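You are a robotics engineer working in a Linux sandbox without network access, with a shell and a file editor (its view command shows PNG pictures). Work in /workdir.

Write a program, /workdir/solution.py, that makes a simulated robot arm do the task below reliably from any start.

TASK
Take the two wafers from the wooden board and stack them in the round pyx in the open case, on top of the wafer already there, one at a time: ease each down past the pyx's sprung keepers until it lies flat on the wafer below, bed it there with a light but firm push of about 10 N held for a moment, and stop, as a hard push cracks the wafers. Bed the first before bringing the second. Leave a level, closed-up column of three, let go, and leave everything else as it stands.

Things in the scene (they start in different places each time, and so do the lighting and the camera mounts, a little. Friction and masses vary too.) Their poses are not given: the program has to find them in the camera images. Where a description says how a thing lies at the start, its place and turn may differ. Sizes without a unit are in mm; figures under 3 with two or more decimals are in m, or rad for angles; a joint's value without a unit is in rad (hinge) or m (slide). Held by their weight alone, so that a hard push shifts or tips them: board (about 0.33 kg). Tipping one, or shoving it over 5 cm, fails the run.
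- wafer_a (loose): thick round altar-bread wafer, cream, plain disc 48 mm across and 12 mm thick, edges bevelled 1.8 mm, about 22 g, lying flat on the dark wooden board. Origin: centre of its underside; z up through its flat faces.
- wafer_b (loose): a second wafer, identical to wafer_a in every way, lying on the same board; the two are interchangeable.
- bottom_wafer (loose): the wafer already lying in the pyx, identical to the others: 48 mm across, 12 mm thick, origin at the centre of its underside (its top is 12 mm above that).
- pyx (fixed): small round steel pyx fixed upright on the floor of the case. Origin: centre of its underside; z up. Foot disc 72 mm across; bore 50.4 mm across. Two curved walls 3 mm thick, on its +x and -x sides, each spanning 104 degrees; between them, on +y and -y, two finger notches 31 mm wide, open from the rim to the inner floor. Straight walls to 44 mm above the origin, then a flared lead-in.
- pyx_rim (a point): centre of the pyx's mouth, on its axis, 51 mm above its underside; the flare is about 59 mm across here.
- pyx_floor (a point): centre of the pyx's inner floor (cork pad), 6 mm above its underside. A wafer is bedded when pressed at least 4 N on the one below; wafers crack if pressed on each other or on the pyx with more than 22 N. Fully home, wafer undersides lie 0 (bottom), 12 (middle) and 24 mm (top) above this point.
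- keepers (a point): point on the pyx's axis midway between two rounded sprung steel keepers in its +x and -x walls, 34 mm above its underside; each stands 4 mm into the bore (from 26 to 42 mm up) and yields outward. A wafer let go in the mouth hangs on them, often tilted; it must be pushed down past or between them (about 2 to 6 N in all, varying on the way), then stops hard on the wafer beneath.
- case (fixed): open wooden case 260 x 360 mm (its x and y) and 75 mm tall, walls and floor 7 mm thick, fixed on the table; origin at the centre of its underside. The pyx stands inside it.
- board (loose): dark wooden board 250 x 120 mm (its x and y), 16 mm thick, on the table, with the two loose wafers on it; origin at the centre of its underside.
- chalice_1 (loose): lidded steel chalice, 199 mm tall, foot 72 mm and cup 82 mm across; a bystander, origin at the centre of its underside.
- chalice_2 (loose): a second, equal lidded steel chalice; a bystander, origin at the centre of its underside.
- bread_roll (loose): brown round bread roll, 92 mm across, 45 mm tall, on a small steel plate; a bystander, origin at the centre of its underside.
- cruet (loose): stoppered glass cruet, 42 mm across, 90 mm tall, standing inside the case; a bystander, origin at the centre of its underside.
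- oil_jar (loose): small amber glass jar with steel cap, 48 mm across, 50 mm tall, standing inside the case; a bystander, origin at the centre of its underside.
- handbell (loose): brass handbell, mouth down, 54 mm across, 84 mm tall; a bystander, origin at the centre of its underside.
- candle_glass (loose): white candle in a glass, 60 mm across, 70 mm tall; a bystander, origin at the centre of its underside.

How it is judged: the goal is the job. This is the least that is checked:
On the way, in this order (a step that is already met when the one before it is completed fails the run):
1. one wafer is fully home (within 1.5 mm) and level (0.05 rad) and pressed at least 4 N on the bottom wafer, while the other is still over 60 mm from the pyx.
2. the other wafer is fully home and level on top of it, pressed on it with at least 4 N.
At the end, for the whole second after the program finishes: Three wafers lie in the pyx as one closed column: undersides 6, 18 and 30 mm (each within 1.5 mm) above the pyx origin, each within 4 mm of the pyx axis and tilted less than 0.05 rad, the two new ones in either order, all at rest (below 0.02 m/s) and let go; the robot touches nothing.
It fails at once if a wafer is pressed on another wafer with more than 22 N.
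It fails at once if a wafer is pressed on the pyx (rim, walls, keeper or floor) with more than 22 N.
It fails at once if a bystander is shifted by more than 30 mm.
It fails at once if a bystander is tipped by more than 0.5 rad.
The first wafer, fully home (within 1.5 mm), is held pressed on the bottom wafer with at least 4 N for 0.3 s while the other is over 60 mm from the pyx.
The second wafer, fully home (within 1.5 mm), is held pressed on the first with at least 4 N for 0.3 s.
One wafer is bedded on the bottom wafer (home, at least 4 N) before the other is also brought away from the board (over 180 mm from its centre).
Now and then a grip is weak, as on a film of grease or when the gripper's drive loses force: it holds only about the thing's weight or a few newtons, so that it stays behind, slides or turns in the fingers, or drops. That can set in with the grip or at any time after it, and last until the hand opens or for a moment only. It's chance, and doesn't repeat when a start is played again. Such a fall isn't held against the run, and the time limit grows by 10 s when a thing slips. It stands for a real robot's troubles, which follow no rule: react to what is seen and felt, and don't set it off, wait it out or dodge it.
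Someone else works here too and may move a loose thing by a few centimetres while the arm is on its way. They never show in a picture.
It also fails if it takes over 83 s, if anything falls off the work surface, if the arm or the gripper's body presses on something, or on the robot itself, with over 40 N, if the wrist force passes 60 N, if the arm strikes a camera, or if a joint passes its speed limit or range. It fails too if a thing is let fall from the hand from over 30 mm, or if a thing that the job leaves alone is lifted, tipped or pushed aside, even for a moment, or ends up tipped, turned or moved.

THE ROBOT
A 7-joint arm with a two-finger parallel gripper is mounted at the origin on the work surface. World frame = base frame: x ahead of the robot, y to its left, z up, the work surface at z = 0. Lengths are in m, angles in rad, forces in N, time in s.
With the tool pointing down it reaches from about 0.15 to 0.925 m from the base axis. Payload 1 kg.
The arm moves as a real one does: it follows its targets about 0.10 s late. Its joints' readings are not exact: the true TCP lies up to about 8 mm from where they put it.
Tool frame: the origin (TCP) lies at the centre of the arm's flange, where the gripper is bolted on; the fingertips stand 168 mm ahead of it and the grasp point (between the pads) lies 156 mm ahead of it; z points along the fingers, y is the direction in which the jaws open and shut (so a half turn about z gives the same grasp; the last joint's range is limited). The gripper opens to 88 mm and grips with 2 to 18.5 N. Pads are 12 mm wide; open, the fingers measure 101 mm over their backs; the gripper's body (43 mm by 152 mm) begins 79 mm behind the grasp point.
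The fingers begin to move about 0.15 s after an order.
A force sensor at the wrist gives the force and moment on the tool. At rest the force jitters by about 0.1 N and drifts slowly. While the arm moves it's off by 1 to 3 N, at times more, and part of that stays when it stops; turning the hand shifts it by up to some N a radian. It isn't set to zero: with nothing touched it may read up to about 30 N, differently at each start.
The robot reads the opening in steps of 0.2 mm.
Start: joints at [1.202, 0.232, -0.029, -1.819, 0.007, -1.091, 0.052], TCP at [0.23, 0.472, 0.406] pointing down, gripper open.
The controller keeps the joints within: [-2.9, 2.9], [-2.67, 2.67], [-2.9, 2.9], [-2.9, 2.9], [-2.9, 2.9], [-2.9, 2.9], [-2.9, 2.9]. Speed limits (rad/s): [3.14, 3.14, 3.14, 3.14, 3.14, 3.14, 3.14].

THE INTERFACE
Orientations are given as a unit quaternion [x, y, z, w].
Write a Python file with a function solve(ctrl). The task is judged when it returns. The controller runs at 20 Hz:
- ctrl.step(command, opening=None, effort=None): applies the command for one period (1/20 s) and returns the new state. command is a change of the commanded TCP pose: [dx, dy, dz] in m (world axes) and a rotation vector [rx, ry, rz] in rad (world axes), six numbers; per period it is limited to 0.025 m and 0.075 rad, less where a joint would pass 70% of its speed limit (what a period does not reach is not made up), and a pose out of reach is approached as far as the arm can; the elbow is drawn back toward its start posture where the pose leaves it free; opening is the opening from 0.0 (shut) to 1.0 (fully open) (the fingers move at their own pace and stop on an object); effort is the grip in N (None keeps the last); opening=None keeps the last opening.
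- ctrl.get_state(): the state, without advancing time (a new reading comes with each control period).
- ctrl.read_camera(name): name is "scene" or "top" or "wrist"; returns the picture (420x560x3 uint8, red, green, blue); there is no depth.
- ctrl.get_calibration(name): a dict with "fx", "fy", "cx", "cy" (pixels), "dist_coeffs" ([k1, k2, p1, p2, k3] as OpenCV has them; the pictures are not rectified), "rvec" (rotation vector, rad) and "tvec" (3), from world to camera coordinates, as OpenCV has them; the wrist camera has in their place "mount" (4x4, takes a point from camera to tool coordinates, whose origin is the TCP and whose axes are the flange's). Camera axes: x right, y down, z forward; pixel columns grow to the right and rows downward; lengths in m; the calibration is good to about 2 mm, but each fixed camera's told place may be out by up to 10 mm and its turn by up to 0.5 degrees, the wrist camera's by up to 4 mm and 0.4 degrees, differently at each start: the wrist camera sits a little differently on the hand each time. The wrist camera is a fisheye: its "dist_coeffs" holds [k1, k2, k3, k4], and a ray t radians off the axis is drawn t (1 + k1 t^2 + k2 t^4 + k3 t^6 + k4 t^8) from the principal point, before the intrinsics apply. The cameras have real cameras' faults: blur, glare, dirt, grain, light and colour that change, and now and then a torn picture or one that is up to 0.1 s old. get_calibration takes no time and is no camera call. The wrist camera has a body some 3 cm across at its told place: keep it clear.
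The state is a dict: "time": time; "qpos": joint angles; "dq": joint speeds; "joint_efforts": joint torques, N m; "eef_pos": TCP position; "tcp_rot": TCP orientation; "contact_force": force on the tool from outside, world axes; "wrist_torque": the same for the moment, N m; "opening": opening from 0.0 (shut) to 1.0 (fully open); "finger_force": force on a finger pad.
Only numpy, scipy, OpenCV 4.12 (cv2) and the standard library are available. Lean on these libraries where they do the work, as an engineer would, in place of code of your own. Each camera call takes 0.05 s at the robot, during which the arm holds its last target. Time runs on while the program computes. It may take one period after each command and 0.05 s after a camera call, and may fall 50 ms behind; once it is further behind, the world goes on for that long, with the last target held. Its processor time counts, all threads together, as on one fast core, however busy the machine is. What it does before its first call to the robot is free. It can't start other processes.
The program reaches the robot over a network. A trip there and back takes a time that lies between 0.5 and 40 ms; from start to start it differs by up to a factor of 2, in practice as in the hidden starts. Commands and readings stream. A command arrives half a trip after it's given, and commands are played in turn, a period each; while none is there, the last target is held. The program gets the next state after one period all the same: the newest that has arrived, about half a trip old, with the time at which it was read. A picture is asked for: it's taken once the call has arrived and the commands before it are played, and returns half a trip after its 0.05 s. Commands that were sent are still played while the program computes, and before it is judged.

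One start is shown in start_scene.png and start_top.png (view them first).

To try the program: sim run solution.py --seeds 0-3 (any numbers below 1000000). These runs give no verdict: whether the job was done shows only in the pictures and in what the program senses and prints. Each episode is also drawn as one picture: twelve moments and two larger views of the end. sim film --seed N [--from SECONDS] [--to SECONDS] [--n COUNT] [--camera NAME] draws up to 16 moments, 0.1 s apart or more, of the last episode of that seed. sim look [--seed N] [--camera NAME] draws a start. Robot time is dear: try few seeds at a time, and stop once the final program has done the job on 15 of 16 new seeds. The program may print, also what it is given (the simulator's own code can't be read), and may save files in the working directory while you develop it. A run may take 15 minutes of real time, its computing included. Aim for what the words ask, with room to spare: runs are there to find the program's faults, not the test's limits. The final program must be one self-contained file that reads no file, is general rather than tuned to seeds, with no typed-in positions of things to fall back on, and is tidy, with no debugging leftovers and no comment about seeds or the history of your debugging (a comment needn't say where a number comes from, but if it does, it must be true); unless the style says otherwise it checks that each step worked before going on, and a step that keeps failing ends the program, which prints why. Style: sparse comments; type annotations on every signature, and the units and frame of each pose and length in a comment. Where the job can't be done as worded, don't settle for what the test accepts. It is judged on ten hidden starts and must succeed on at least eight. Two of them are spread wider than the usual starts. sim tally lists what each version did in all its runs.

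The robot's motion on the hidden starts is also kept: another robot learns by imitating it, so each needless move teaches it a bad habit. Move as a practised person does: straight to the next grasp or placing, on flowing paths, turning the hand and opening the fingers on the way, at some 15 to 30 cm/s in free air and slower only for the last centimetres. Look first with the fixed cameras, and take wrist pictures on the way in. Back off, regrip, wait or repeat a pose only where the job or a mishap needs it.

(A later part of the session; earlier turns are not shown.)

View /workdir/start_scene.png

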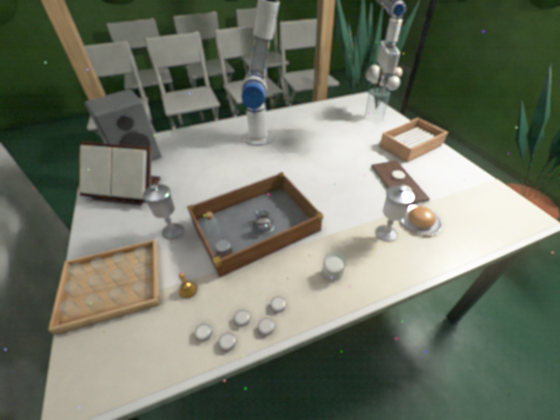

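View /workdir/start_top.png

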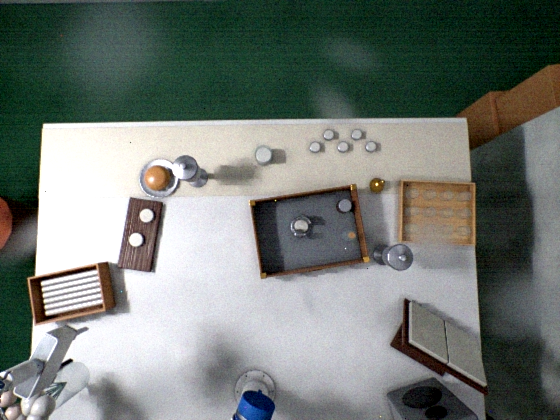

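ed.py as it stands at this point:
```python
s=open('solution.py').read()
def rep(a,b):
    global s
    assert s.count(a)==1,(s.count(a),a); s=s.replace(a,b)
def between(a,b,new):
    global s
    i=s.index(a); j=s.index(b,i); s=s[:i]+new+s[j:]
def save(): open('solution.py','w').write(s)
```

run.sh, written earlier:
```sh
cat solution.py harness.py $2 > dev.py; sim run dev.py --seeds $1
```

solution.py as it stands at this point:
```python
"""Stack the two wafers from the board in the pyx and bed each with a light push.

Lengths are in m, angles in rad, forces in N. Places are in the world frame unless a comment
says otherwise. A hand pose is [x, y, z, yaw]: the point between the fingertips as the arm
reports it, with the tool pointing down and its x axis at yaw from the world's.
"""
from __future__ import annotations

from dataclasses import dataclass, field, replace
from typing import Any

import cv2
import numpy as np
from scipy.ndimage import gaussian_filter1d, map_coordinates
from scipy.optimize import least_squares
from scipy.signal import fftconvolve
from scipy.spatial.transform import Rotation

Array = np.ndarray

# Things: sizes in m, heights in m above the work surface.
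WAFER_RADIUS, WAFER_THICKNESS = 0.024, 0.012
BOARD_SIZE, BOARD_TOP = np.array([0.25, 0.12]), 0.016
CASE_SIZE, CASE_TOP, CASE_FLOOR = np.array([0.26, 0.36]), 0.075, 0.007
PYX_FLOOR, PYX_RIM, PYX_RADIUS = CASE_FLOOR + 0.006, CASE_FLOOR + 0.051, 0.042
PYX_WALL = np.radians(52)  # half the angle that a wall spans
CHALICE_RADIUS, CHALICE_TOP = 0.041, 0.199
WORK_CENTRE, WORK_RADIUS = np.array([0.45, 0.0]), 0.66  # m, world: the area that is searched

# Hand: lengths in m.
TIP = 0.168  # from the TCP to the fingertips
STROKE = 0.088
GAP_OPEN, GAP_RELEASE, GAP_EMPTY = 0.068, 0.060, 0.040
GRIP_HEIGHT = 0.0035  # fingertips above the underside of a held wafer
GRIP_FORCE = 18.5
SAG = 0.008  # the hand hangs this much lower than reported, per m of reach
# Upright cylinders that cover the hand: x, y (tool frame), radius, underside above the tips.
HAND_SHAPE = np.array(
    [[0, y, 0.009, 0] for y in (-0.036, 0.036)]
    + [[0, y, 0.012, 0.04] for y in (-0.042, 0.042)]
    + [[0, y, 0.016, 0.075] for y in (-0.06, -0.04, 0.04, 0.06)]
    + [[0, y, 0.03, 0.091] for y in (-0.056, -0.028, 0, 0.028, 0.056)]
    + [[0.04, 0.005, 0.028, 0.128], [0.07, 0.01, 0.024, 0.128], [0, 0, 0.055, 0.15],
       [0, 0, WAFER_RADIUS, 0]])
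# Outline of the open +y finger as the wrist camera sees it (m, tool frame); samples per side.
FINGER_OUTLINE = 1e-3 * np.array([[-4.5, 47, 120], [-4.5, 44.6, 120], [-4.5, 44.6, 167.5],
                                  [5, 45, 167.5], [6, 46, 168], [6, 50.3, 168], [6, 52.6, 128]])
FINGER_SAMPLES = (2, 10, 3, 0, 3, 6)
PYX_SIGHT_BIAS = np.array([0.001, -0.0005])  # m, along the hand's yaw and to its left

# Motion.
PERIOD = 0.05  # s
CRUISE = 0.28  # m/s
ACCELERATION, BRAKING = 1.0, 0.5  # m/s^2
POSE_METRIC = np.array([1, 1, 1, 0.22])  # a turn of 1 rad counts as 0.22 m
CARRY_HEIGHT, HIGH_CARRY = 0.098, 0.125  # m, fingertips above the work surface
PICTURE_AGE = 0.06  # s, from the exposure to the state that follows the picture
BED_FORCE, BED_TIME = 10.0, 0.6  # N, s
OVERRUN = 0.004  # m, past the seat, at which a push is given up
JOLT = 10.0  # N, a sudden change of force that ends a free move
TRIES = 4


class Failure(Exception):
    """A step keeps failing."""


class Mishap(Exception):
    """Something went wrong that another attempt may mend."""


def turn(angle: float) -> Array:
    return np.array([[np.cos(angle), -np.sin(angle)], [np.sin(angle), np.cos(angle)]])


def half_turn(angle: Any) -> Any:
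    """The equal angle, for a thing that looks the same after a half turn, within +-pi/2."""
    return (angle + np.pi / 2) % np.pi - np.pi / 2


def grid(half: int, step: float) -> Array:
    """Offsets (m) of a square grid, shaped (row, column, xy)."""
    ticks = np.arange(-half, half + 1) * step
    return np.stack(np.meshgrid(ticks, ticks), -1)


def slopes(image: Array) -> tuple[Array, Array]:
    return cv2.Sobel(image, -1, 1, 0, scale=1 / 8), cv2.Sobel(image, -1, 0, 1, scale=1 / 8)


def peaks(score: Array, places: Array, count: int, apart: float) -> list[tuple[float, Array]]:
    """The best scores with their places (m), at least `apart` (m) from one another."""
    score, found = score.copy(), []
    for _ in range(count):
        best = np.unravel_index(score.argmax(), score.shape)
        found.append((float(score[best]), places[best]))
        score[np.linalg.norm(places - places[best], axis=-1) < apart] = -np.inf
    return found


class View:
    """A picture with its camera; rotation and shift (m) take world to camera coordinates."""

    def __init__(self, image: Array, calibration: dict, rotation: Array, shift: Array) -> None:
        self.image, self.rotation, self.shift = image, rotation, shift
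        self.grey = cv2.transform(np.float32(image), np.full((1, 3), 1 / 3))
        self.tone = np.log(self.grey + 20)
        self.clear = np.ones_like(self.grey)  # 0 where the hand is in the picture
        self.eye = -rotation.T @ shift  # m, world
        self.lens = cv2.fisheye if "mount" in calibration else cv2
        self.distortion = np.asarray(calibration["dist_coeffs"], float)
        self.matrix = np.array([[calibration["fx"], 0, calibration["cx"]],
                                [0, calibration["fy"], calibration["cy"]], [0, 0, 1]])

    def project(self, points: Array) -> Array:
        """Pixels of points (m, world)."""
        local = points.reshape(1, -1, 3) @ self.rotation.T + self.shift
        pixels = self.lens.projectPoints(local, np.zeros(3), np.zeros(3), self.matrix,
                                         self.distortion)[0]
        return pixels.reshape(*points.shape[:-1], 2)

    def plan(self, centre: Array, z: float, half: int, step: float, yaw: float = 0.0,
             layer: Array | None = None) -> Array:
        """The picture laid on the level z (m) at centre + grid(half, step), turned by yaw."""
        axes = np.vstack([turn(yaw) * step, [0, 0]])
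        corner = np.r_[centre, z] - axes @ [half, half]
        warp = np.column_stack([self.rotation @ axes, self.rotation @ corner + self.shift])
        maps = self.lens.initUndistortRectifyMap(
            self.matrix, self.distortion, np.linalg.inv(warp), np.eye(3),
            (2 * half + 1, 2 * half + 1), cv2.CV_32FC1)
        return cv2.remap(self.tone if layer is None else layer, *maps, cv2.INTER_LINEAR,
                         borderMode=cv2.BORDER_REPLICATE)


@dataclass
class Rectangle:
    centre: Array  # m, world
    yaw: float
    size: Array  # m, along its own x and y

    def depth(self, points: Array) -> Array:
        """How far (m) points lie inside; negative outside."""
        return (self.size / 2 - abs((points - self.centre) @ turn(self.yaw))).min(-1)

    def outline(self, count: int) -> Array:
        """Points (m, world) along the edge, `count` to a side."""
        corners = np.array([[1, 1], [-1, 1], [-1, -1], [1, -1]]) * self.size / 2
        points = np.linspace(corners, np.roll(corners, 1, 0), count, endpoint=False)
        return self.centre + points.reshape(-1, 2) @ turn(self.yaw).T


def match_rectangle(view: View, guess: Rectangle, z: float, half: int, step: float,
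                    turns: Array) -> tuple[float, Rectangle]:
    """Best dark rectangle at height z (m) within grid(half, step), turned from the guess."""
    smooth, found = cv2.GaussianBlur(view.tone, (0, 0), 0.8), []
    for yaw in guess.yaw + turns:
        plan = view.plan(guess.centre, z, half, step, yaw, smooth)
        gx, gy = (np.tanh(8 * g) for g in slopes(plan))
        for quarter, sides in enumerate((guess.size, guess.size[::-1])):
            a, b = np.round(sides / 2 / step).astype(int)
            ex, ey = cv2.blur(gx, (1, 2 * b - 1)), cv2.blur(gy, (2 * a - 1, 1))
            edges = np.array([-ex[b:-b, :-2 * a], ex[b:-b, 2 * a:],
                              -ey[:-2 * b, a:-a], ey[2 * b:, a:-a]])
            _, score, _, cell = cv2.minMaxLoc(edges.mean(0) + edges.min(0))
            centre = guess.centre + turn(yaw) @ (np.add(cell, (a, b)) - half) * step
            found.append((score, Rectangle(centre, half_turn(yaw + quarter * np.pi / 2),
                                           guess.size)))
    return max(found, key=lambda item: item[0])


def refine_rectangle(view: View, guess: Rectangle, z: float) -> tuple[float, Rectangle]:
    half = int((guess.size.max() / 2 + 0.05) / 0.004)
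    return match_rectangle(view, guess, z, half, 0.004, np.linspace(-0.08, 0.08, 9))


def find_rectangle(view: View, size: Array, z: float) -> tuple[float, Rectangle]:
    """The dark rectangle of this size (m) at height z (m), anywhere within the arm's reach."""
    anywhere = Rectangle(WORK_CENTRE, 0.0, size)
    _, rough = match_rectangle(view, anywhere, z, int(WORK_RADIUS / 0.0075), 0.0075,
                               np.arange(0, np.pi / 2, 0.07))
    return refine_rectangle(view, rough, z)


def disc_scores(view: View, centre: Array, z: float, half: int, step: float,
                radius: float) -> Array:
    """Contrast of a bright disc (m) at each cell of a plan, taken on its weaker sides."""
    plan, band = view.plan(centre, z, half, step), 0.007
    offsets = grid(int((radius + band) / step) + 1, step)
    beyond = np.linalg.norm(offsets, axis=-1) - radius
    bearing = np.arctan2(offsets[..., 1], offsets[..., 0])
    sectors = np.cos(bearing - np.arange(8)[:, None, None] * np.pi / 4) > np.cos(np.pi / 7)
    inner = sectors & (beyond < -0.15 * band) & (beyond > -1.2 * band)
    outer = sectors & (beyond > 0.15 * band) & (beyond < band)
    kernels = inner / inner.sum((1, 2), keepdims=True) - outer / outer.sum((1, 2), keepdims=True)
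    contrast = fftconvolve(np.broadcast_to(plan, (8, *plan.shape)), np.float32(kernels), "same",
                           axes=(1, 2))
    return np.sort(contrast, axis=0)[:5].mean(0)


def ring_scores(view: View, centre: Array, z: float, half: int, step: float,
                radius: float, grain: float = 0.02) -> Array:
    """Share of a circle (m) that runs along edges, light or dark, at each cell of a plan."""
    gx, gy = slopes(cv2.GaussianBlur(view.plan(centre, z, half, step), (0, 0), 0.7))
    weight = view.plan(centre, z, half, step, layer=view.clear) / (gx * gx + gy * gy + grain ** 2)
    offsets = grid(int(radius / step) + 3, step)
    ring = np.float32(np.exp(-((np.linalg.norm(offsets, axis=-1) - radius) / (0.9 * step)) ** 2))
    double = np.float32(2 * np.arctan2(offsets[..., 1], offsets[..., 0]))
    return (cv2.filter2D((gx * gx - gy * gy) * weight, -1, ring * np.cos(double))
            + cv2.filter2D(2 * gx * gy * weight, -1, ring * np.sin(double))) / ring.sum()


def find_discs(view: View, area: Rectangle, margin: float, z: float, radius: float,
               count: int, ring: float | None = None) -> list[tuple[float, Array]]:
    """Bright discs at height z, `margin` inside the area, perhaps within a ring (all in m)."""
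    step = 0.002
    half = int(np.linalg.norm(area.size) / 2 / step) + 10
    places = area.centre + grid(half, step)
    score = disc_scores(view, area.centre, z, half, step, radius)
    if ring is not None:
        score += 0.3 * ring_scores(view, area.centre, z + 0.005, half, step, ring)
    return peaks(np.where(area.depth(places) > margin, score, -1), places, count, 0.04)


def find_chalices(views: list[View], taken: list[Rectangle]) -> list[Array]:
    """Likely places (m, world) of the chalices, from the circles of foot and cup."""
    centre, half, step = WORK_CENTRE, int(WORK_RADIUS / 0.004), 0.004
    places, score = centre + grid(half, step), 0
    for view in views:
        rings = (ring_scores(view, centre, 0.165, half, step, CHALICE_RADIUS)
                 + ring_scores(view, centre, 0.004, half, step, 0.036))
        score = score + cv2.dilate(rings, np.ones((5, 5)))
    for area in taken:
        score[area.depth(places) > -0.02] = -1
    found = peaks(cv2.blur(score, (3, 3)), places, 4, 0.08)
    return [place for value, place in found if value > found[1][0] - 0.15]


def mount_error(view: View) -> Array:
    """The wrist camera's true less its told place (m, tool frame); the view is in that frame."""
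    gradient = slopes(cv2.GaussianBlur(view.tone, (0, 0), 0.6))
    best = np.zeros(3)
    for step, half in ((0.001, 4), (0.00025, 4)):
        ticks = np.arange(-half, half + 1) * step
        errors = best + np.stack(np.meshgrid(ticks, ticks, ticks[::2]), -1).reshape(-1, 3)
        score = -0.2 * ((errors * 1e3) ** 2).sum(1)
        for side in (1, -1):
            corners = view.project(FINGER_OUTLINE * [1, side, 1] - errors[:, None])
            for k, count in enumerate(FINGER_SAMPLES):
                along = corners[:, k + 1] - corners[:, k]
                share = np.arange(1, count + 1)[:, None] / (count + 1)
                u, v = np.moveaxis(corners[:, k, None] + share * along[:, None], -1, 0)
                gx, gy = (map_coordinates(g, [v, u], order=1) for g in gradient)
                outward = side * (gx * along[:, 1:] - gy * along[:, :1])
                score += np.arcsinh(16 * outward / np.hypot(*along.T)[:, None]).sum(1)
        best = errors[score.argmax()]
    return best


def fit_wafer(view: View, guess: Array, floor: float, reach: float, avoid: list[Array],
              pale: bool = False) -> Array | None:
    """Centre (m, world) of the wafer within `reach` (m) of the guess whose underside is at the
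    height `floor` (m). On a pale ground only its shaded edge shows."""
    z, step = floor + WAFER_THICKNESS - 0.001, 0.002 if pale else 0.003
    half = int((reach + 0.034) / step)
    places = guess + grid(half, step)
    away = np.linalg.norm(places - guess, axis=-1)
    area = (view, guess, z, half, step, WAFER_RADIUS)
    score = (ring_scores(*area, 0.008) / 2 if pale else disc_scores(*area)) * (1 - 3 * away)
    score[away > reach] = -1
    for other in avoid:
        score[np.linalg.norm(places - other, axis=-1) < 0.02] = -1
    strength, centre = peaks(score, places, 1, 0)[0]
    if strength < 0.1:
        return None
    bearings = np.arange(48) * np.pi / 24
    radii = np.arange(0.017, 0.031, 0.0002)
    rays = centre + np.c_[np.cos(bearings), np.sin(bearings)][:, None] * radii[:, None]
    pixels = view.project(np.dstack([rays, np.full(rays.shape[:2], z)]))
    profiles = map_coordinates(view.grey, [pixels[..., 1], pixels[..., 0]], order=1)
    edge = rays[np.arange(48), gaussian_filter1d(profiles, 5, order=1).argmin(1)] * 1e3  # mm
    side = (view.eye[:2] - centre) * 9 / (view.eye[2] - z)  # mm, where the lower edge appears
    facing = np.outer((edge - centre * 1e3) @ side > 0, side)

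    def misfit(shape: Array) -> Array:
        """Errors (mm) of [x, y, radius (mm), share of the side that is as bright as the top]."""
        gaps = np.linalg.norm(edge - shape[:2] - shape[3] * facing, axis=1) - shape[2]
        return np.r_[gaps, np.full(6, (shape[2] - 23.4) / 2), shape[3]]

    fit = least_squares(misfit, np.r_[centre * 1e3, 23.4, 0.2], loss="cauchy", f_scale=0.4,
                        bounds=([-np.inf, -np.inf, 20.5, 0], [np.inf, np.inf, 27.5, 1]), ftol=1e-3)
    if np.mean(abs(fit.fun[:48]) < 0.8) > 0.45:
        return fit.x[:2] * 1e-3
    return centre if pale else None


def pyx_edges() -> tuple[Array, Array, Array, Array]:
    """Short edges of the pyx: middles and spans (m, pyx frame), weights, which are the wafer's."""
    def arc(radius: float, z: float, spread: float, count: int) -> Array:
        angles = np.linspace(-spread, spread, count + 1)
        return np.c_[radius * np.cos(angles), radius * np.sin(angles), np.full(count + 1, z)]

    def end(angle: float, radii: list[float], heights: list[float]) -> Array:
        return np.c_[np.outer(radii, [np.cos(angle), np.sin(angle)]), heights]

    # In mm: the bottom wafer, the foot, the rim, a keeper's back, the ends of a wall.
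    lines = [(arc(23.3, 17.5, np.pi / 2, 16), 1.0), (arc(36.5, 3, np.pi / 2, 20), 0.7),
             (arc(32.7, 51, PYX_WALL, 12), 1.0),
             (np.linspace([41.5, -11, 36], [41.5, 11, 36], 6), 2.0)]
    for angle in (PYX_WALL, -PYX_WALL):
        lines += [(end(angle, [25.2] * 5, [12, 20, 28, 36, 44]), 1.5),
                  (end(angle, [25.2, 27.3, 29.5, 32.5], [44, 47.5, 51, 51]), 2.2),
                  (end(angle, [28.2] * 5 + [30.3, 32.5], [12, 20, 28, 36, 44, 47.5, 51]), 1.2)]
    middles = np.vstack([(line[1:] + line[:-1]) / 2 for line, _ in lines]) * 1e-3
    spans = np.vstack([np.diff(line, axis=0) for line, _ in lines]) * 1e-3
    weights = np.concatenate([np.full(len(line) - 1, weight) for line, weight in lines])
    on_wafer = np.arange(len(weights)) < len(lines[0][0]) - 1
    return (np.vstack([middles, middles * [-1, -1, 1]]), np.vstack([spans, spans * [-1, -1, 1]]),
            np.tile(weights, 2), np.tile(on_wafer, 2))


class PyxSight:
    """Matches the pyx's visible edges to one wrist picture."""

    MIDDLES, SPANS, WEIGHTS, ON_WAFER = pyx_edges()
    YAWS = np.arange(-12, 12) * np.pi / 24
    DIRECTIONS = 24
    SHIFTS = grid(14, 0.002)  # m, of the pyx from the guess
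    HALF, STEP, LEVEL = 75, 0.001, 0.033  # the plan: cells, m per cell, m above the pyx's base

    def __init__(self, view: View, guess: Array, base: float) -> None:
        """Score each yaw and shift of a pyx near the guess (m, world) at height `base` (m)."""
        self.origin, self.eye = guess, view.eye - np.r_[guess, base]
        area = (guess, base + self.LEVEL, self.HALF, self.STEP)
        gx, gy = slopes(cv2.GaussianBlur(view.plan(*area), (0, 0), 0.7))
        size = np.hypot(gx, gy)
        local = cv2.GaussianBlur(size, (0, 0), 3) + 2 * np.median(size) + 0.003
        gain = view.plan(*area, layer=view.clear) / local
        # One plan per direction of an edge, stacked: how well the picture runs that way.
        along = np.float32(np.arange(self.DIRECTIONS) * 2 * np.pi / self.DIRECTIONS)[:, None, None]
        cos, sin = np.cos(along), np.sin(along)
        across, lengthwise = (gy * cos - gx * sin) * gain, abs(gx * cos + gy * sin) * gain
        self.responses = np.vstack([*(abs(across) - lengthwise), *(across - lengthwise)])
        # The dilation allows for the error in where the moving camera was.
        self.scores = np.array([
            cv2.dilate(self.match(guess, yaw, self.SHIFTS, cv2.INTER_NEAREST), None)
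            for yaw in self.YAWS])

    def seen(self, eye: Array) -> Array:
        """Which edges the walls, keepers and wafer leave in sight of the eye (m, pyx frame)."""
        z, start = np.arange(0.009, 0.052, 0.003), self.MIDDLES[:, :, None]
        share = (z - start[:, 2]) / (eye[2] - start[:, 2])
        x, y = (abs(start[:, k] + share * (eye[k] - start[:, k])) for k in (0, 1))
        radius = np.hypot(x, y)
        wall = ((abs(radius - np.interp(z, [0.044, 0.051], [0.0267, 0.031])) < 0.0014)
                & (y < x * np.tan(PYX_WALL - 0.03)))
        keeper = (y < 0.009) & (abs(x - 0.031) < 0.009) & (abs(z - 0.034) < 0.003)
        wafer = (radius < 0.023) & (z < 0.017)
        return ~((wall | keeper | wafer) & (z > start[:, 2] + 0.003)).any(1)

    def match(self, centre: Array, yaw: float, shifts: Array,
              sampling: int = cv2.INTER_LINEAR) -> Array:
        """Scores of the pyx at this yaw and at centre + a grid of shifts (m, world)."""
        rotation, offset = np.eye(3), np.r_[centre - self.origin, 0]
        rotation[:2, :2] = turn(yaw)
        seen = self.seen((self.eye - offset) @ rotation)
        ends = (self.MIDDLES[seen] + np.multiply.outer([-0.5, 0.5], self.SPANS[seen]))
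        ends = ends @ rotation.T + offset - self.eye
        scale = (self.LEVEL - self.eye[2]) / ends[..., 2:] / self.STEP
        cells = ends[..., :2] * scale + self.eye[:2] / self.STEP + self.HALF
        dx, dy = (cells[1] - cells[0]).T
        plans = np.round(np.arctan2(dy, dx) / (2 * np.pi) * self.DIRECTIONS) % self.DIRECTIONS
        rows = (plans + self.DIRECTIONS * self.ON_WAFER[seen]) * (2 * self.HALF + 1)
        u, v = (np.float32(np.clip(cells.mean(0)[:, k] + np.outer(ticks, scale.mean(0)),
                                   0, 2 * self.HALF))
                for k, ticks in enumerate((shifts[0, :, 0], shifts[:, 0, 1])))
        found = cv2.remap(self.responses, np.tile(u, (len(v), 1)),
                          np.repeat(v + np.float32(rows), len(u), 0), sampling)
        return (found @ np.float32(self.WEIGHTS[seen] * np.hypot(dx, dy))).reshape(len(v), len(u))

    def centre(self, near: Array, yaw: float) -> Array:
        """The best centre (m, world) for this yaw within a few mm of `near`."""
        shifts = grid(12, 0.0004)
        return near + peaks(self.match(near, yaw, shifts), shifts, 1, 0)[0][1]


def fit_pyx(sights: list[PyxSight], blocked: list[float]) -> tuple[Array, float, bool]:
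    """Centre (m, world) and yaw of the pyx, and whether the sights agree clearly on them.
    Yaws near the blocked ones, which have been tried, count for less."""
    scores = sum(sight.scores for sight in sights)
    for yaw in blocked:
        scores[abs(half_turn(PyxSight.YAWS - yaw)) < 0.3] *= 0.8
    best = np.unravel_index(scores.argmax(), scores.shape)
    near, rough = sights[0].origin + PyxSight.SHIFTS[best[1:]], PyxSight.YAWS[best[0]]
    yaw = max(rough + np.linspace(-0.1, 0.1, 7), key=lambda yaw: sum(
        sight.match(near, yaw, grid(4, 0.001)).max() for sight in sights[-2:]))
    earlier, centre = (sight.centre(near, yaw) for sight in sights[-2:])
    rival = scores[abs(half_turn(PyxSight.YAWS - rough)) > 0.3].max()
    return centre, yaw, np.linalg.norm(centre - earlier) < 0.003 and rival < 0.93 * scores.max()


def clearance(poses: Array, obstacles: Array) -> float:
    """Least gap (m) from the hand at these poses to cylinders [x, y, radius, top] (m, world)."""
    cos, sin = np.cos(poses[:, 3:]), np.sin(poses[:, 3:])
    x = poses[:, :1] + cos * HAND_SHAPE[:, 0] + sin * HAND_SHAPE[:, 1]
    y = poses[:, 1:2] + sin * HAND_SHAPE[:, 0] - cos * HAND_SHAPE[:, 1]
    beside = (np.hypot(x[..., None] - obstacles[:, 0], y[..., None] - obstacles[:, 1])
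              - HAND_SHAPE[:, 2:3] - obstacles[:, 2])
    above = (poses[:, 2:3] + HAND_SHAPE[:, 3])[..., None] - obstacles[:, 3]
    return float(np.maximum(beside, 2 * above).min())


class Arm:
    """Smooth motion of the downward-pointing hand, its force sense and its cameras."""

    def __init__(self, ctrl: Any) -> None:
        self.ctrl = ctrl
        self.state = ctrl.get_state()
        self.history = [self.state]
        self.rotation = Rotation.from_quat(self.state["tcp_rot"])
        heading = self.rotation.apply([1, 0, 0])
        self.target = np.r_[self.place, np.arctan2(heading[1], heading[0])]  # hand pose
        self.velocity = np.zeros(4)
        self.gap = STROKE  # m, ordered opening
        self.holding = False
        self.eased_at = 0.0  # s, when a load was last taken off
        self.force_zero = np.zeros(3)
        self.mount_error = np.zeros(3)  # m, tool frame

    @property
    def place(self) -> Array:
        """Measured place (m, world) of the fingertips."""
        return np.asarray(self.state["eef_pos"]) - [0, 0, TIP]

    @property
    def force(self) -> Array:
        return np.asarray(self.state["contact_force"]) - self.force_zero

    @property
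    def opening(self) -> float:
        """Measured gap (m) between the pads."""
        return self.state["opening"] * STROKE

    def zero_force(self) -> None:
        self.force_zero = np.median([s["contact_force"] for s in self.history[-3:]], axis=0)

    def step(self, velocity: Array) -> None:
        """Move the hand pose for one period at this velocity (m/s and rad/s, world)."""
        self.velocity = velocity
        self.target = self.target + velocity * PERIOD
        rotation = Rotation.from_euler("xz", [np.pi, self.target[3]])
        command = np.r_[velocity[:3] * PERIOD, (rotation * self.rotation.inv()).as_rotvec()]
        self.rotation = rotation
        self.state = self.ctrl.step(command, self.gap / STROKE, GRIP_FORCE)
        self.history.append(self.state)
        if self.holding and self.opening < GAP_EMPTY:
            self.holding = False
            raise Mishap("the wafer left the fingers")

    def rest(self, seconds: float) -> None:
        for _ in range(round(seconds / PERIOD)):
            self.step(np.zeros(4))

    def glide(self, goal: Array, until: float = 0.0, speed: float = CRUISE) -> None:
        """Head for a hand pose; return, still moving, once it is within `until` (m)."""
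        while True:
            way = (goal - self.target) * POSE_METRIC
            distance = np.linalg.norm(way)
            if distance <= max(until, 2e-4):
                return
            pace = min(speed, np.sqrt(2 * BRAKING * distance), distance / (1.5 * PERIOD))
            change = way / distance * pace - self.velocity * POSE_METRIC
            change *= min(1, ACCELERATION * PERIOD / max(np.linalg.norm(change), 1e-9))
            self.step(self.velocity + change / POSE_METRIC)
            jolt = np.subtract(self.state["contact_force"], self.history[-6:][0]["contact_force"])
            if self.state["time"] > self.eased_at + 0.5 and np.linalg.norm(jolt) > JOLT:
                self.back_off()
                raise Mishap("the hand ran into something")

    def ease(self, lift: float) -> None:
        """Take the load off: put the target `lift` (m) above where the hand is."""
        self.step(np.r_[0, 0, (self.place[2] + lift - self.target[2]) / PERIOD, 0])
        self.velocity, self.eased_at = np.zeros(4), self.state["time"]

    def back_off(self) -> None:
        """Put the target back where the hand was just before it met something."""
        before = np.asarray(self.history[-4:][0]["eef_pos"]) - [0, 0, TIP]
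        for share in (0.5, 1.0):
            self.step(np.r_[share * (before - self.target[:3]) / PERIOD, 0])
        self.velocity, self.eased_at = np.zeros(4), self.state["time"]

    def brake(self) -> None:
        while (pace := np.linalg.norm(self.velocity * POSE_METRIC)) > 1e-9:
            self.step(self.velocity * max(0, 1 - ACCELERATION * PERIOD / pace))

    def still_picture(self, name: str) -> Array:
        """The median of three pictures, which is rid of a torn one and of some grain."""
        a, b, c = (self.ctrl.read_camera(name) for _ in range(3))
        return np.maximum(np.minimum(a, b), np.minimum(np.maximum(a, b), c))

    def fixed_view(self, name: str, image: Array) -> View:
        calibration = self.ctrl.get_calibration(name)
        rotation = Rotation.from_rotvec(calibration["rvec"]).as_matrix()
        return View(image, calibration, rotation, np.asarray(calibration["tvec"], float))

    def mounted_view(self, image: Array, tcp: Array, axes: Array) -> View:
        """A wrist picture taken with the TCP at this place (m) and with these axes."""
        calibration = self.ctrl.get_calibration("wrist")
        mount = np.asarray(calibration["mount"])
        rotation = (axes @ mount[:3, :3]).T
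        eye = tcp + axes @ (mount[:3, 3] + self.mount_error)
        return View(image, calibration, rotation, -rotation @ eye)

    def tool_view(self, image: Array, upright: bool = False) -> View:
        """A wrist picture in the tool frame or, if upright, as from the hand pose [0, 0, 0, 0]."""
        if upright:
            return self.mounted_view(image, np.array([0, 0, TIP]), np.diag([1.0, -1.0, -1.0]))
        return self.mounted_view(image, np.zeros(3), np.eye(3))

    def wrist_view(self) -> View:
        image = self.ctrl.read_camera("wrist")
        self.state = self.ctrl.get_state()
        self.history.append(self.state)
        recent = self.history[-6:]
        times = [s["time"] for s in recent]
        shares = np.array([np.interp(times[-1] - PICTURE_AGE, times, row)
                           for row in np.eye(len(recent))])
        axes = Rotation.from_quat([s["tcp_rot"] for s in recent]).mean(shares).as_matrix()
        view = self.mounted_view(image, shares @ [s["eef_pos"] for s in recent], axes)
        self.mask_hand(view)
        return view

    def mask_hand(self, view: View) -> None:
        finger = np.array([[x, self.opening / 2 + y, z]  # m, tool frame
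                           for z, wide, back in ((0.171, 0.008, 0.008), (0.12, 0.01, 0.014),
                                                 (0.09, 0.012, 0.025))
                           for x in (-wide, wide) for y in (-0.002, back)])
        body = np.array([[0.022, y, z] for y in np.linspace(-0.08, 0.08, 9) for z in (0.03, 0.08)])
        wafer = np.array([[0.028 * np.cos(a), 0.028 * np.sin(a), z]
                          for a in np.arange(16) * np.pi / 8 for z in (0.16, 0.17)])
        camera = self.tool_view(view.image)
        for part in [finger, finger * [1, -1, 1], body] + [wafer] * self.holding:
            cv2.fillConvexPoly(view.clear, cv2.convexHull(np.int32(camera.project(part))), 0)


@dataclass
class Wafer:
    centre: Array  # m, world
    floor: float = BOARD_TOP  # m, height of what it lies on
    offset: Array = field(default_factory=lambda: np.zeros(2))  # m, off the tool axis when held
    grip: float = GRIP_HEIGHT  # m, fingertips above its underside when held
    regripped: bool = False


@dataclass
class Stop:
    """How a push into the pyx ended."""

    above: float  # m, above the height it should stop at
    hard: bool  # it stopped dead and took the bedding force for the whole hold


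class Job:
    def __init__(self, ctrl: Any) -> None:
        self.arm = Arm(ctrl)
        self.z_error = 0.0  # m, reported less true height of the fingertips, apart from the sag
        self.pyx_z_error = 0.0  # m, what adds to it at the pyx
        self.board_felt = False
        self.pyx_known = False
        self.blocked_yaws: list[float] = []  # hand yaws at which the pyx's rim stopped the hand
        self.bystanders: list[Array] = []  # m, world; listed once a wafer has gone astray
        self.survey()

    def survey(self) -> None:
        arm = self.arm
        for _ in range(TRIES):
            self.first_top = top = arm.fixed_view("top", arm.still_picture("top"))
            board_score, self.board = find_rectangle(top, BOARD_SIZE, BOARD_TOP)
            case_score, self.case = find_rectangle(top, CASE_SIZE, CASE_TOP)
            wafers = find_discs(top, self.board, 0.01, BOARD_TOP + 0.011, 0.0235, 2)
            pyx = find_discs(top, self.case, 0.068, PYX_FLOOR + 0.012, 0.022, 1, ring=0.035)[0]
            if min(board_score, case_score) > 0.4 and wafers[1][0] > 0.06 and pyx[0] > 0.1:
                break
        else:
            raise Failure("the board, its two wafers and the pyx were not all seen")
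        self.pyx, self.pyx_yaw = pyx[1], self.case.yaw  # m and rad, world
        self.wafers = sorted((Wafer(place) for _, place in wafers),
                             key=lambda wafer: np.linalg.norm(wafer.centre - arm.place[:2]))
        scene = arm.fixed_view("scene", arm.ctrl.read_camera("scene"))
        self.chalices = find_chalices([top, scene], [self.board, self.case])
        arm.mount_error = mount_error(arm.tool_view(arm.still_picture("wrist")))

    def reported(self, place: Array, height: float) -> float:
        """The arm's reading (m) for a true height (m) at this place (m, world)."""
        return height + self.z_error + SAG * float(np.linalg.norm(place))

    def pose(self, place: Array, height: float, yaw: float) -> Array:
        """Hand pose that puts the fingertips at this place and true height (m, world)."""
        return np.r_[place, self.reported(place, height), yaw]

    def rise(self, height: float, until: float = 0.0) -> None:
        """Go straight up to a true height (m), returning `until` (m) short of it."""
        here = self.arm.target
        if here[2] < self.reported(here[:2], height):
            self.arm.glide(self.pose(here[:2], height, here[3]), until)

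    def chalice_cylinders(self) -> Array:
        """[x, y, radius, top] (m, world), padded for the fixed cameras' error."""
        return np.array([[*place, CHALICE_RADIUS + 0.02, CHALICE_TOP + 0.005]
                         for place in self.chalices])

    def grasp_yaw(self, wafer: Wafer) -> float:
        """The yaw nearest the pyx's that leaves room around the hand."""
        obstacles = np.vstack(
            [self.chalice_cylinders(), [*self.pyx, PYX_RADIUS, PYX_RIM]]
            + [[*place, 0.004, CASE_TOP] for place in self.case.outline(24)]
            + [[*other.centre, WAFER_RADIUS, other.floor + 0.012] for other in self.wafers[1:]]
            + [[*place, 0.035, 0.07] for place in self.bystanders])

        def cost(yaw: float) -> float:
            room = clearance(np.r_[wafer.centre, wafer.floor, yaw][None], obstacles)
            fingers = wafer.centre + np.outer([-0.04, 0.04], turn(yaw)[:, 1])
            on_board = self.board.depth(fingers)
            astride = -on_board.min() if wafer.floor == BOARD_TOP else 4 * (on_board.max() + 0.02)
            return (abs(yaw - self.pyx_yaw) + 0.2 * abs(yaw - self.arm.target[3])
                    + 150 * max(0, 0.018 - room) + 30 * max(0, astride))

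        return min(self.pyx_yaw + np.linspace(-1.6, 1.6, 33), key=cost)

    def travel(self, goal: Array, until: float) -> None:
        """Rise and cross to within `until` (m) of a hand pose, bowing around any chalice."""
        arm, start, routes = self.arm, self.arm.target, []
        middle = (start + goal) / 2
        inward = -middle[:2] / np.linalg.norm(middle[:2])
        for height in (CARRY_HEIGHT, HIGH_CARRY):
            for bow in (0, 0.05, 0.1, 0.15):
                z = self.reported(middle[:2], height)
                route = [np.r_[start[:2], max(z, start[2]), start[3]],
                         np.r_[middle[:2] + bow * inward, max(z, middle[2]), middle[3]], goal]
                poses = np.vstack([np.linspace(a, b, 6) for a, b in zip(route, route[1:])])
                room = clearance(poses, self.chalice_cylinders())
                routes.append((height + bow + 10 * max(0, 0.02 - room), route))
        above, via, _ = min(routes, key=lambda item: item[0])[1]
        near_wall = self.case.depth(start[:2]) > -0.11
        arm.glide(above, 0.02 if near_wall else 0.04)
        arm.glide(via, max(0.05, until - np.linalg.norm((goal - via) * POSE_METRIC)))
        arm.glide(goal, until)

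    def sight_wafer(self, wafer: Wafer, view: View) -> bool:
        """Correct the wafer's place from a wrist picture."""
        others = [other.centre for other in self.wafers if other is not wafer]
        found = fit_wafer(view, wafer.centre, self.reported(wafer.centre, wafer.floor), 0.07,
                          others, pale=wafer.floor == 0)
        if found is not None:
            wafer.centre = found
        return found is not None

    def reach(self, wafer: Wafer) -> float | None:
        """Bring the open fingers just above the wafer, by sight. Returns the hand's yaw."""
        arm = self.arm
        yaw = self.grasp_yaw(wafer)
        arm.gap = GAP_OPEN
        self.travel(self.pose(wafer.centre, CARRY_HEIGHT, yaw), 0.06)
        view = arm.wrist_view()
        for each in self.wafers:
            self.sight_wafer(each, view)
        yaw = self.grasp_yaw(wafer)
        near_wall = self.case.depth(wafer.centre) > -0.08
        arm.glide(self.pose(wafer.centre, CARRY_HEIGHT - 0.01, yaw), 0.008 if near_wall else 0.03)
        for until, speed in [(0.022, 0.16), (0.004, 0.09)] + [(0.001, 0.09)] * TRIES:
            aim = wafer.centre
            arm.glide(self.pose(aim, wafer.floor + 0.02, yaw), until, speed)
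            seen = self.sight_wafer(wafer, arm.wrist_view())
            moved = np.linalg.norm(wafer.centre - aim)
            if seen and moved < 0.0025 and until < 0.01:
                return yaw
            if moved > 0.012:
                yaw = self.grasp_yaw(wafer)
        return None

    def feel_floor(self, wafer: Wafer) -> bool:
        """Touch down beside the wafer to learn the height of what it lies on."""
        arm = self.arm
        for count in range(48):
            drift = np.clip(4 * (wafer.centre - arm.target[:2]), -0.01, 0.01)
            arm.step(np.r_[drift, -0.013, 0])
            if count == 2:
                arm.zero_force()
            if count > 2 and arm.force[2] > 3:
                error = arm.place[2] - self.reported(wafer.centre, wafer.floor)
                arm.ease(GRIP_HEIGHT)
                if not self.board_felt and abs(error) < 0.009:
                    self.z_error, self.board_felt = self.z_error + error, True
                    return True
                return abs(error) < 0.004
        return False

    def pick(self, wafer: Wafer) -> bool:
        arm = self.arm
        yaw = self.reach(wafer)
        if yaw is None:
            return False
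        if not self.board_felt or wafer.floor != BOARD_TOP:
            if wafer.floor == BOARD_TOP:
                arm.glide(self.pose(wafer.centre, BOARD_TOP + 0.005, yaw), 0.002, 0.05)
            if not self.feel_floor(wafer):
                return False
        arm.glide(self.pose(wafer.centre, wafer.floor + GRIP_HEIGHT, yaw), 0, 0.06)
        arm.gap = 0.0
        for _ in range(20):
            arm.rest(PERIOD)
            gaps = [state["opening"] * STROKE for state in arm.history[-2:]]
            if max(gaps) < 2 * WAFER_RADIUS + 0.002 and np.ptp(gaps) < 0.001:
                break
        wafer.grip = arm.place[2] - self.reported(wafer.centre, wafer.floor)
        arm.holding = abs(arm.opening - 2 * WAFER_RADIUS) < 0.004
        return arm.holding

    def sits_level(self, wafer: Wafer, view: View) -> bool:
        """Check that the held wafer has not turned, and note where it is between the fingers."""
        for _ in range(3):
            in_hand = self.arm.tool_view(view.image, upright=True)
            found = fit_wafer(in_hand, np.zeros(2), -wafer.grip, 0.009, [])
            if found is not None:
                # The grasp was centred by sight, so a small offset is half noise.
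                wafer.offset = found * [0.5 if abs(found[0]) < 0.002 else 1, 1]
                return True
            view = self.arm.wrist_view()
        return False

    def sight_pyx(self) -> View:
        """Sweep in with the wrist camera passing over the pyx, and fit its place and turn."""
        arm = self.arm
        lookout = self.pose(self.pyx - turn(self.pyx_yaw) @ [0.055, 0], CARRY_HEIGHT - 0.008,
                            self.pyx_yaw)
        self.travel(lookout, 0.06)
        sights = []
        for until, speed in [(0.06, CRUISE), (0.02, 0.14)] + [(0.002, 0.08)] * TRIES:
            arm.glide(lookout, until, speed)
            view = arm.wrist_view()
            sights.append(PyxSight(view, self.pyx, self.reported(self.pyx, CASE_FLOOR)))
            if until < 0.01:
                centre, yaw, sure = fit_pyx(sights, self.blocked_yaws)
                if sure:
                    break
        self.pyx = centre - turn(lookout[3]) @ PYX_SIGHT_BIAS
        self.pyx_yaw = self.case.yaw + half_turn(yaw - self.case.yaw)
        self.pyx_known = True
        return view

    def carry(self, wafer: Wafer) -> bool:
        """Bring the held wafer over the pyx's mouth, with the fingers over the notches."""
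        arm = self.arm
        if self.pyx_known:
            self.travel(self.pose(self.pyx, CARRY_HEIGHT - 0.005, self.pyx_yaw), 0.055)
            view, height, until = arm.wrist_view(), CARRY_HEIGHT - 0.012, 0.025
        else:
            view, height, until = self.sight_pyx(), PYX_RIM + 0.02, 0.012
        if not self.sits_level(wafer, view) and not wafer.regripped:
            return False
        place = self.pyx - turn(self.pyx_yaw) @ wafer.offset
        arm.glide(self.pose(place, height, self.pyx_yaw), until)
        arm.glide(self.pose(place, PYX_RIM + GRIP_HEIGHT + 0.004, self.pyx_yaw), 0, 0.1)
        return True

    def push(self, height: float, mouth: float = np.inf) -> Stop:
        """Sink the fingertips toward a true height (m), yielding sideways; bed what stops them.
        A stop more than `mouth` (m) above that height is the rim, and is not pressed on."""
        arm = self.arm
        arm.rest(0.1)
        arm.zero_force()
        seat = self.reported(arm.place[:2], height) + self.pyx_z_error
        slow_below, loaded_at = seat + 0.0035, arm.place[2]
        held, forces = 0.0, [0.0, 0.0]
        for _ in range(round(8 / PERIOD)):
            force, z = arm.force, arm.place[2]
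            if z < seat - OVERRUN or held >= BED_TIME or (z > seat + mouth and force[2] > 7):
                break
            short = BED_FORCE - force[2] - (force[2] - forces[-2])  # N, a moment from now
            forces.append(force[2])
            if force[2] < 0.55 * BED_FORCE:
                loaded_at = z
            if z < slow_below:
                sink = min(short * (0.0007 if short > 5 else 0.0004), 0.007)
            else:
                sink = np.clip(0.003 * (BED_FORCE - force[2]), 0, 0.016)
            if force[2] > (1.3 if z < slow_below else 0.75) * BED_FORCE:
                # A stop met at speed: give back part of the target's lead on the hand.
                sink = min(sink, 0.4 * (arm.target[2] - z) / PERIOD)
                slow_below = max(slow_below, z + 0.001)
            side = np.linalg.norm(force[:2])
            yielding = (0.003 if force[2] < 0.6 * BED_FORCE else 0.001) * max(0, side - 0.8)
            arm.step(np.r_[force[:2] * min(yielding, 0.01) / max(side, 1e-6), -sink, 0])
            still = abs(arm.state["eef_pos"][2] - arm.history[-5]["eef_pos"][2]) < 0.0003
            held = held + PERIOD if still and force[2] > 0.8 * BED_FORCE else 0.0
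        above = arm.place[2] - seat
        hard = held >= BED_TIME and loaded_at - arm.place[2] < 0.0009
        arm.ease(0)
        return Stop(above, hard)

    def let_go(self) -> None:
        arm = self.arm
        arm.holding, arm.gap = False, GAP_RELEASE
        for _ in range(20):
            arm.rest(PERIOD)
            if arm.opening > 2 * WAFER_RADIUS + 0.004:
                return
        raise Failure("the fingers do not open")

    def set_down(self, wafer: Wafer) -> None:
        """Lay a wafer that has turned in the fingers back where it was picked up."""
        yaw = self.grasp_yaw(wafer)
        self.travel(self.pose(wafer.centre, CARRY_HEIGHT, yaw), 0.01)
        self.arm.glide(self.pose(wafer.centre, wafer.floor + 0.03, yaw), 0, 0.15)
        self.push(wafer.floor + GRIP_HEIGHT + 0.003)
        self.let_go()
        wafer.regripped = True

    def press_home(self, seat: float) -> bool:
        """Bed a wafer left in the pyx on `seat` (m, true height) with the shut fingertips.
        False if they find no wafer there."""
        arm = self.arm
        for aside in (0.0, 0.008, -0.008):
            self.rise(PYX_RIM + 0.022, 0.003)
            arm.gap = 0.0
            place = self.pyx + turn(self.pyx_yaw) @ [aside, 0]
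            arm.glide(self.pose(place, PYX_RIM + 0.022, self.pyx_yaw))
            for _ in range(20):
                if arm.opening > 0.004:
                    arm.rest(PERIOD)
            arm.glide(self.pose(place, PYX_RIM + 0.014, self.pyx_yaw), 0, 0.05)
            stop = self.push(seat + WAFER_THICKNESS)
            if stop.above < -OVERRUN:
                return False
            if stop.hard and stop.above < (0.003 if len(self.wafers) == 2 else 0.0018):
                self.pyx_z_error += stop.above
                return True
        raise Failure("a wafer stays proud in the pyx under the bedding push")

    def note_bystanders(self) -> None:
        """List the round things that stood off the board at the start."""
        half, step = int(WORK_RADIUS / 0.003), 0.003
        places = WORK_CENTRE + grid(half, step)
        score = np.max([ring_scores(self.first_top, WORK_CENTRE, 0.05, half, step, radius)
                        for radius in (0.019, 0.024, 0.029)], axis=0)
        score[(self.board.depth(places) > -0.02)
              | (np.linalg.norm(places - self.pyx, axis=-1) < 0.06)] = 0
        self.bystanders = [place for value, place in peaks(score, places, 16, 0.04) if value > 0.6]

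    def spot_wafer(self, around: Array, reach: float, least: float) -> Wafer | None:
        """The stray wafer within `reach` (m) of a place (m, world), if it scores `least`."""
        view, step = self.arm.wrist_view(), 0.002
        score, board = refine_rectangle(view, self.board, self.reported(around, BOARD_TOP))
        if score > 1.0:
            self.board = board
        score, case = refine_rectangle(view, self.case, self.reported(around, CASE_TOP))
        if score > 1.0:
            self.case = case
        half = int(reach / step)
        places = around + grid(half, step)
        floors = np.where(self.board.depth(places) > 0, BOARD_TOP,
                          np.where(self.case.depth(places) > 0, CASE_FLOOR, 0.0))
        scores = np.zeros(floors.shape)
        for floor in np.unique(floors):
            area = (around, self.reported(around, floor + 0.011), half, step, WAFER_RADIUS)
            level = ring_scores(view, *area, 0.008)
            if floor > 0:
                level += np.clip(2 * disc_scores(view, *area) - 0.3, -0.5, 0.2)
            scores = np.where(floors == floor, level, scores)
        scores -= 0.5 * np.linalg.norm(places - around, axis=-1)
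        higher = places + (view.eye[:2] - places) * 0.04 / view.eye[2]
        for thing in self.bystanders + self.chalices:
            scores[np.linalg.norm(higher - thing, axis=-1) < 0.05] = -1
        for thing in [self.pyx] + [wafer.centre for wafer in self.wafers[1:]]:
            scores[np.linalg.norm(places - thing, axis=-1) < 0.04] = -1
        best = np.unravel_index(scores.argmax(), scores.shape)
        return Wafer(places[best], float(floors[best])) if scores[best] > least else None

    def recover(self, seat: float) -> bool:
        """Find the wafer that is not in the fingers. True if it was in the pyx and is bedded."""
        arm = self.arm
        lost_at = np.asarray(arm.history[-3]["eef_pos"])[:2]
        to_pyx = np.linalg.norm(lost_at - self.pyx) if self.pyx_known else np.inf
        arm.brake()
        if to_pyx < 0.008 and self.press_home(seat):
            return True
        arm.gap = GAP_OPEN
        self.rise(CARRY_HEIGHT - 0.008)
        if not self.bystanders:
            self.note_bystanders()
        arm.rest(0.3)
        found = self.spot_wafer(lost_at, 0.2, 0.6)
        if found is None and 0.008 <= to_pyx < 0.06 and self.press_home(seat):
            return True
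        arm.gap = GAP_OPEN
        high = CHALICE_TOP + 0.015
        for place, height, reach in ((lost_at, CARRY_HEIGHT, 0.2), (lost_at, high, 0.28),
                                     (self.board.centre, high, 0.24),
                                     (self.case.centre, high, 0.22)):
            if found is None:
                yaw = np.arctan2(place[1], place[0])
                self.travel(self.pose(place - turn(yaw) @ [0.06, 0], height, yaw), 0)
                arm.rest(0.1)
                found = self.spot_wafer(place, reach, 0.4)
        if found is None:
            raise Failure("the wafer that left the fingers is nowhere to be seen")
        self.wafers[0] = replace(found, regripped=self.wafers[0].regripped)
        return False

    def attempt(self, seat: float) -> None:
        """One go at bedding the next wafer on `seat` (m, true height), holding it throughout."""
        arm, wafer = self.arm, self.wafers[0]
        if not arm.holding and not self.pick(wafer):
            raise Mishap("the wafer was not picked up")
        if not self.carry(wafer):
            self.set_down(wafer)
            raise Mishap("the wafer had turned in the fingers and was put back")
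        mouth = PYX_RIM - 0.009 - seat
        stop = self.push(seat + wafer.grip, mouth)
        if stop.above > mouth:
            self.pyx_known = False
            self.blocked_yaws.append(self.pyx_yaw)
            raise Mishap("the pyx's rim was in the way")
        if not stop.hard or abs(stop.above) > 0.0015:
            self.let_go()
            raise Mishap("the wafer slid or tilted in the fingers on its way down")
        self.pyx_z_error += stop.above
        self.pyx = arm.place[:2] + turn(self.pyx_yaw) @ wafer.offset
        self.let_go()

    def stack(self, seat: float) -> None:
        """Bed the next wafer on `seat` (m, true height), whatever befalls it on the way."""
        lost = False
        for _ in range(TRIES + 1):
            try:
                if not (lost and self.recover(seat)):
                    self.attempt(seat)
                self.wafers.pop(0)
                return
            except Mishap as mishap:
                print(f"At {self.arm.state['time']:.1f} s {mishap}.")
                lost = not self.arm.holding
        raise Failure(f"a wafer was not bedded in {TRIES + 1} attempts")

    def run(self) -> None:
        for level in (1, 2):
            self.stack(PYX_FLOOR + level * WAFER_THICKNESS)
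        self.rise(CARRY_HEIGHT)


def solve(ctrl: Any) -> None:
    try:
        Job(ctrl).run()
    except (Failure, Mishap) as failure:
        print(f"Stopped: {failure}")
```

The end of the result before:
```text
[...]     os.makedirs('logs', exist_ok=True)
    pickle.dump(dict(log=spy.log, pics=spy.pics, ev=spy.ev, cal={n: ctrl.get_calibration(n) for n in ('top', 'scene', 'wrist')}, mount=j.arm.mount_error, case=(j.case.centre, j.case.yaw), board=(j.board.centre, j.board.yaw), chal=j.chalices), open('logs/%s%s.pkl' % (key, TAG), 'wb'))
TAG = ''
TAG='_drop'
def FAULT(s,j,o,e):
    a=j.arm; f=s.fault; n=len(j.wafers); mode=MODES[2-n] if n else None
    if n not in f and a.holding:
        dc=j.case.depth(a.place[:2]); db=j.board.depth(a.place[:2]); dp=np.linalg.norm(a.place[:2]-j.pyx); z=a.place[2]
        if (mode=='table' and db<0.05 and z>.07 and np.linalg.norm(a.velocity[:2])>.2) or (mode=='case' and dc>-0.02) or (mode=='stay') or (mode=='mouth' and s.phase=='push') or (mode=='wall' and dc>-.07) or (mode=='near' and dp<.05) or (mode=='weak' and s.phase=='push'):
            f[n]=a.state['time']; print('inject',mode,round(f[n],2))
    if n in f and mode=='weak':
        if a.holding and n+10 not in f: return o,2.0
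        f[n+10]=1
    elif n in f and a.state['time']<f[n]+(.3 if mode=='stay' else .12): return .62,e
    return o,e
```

```bash
cd /workdir && sed -n 900,960p solution.py; awk 'length>100{print FILENAME": "FNR}' solution.py; sim tally
```

```text
                yaw = np.arctan2(place[1], place[0])
                self.travel(self.pose(place - turn(yaw) @ [0.06, 0], height, yaw), 0)
                arm.rest(0.1)
                found = self.spot_wafer(place, reach, 0.4)
        if found is None:
            raise Failure("the wafer that left the fingers is nowhere to be seen")
        self.wafers[0] = replace(found, regripped=self.wafers[0].regripped)
        return False

    def attempt(self, seat: float) -> None:
        """One go at bedding the next wafer on `seat` (m, true height), holding it throughout."""
        arm, wafer = self.arm, self.wafers[0]
        if not arm.holding and not self.pick(wafer):
            raise Mishap("the wafer was not picked up")
        if not self.carry(wafer):
            self.set_down(wafer)
            raise Mishap("the wafer had turned in the fingers and was put back")
        mouth = PYX_RIM - 0.009 - seat
        stop = self.push(seat + wafer.grip, mouth)
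        if stop.above > mouth:
            self.pyx_known = False
            self.blocked_yaws.append(self.pyx_yaw)
            raise Mishap("the pyx's rim was in the way")
        if not stop.hard or abs(stop.above) > 0.0015:
            self.let_go()
            raise Mishap("the wafer slid or tilted in the fingers on its way down")
        self.pyx_z_error += stop.above
        self.pyx = arm.place[:2] + turn(self.pyx_yaw) @ wafer.offset
        self.let_go()

    def stack(self, seat: float) -> None:
        """Bed the next wafer on `seat` (m, true height), whatever befalls it on the way."""
        lost = False
        for _ in range(TRIES + 1):
            try:
                if not (lost and self.recover(seat)):
                    self.attempt(seat)
                self.wafers.pop(0)
                return
            except Mishap as mishap:
                print(f"At {self.arm.state['time']:.1f} s {mishap}.")
                lost = not self.arm.holding
        raise Failure(f"a wafer was not bedded in {TRIES + 1} attempts")

    def run(self) -> None:
        for level in (1, 2):
            self.stack(PYX_FLOOR + level * WAFER_THICKNESS)
        self.rise(CARRY_HEIGHT)


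def solve(ctrl: Any) -> None:
    try:
        Job(ctrl).run()
    except (Failure, Mishap) as failure:
        print(f"Stopped: {failure}")
versions 1-2: 3 runs
version 3, probe.py: 2 runs, on seeds 1-2; peak wrist force 14 N, highest fall 0 mm, largest shift of a thing to be left alone 1 mm
version 4, probe.py: 1 runs, on seeds 12; peak wrist force 1 N, highest fall 0 mm, largest shift of a thing to be left alone 0 mm
version 5, dev.py: 4 runs, on seeds 0-3; peak wrist force 16 N, highest fall 0 mm, largest shift of a thing to be left alone 0 mm
version 6, dev.py: 8 runs, on seeds 4-11; peak wrist force 11 N, highest fall 0 mm, largest shift of a thing to be left alone 0 mm
version 7, dev.py: 1 runs, on seeds 20; peak wrist force 10 N, highest fall 62 mm, largest shift of a thing to be left alone 0 mm
version 8, dev.py: 1 runs, on seeds 21; peak wrist force 11 N, highest fall 4 mm, largest shift of a thing to be left alone 0 mm
version 9, dev.py: 1 runs, on seeds 22; peak wrist force 11 N, highest fall 0 mm, largest shift of a thing to be left alone 0 mm
version 10, dev.py: 1 runs, on seeds 23; peak wrist force 6 N, highest fall 33 mm, largest shift of a thing to be left alone 10 mm
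version 11, dev.py: 3 runs, on seeds 23-25; peak wrist force 15 N, highest fall 25 mm, largest shift of a thing to be left alone 0 mm
version 12, dev.py: 2 runs, on seeds 26-27; peak wrist force 28 N, highest fall 50 mm, largest shift of a thing to be left alone 2 mm
version 13, dev.py: 8 runs, on seeds 100-107; peak wrist force 15 N, highest fall 0 mm, largest shift of a thing to be left alone 0 mm
version 14, dev.py: 6 runs, on seeds 108-113; peak wrist force 12 N, highest fall 0 mm, largest shift of a thing to be left alone 0 mm
The program as it stands hasn't run.
```

```bash
cd /workdir && cat > e20.py <<'E'
from ed import *
rep("""                routes.append((height + bow + 10 * max(0, 0.02 - room), route))
        above, via, _ = min(routes, key=lambda item: item[0])[1]
""","""                routes.append((height + bow + 10 * max(0, 0.02 - room), route, bow))
        _, (above, via, _), bow = min(routes, key=lambda item: item[0])
        blend = 0.05 if bow else 0.08
""")
rep("arm.glide(via, max(0.05, until","arm.glide(via, max(blend, until")
save()
E
python3 e20.py; mkdir -p old; mv logs/*.pkl old/
cat > f_move.py <<'E'
TAG='_move'
_reach = Job.reach
def _r(self, wafer):
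    if not getattr(wafer,'mv',False):
        wafer.mv=True; a=np.random.default_rng(int(abs(wafer.centre[0])*1e5)).uniform(0,6.28); d=0.045*np.array([np.cos(a),np.sin(a)])
        print('true',wafer.centre.round(3),'belief shifted',d.round(3)); wafer.centre=wafer.centre+d
    y=_reach(self,wafer); print('found',wafer.centre.round(3), y); return y
Job.reach=_r
E
bash run.sh 15 f_move.py; bash run.sh 41 f_move.py
```

```text
seed 15: ran (23.93 s, 0.22 s of it while the program computed)
  peaks (forces smoothed over 0.04 s; joint_speed as a share of its limit): {'wrist_N': 11.15, 'joint_speed': 0.31}
  printed:
    true [0.563 0.226] belief shifted [ 0.039 -0.022]
    found [0.565 0.219] -0.1707963267948962
    true [0.632 0.289] belief shifted [-0.037 -0.026]
    found [0.633 0.289] -0.39269908169872414
    pick@6.1=True sight_pyx@8.1 carry@8.8=True push@12.7=-0.4H pick@16.4=True carry@18.9=True push@21.8=0.1H
    log -0.0929_0.5984 zerr 0.1 weak [5.7] off [[1.0, 0.7], [0.3, 0.9]]
seed 15 drawn, picture: /workdir/pics/film_42_15.png
1 run
seed 41: ran (22.69 s, 0.19 s of it while the program computed)
  peaks (forces smoothed over 0.04 s; joint_speed as a share of its limit): {'wrist_N': 11.19, 'joint_speed': 0.28}
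  printed:
    true [0.57  0.181] belief shifted [-0.027 -0.036]
    found [0.58 0.17] 0.14000000000000012
    true [0.664 0.148] belief shifted [0.024 0.038]
    found [0.664 0.15 ] 0.22846605446581614
    pick@4.8=True sight_pyx@6.8 carry@7.5=True push@11.2=-0.3H pick@15.2=True carry@17.2=True push@20.6=0.1H
    log -0.0981_0.5856 zerr 0.1 weak [4.3] off [[0.3, 0.7], [0.2, 0.7]]
seed 41 drawn, picture: /workdir/pics/film_43_41.png
1 run
```

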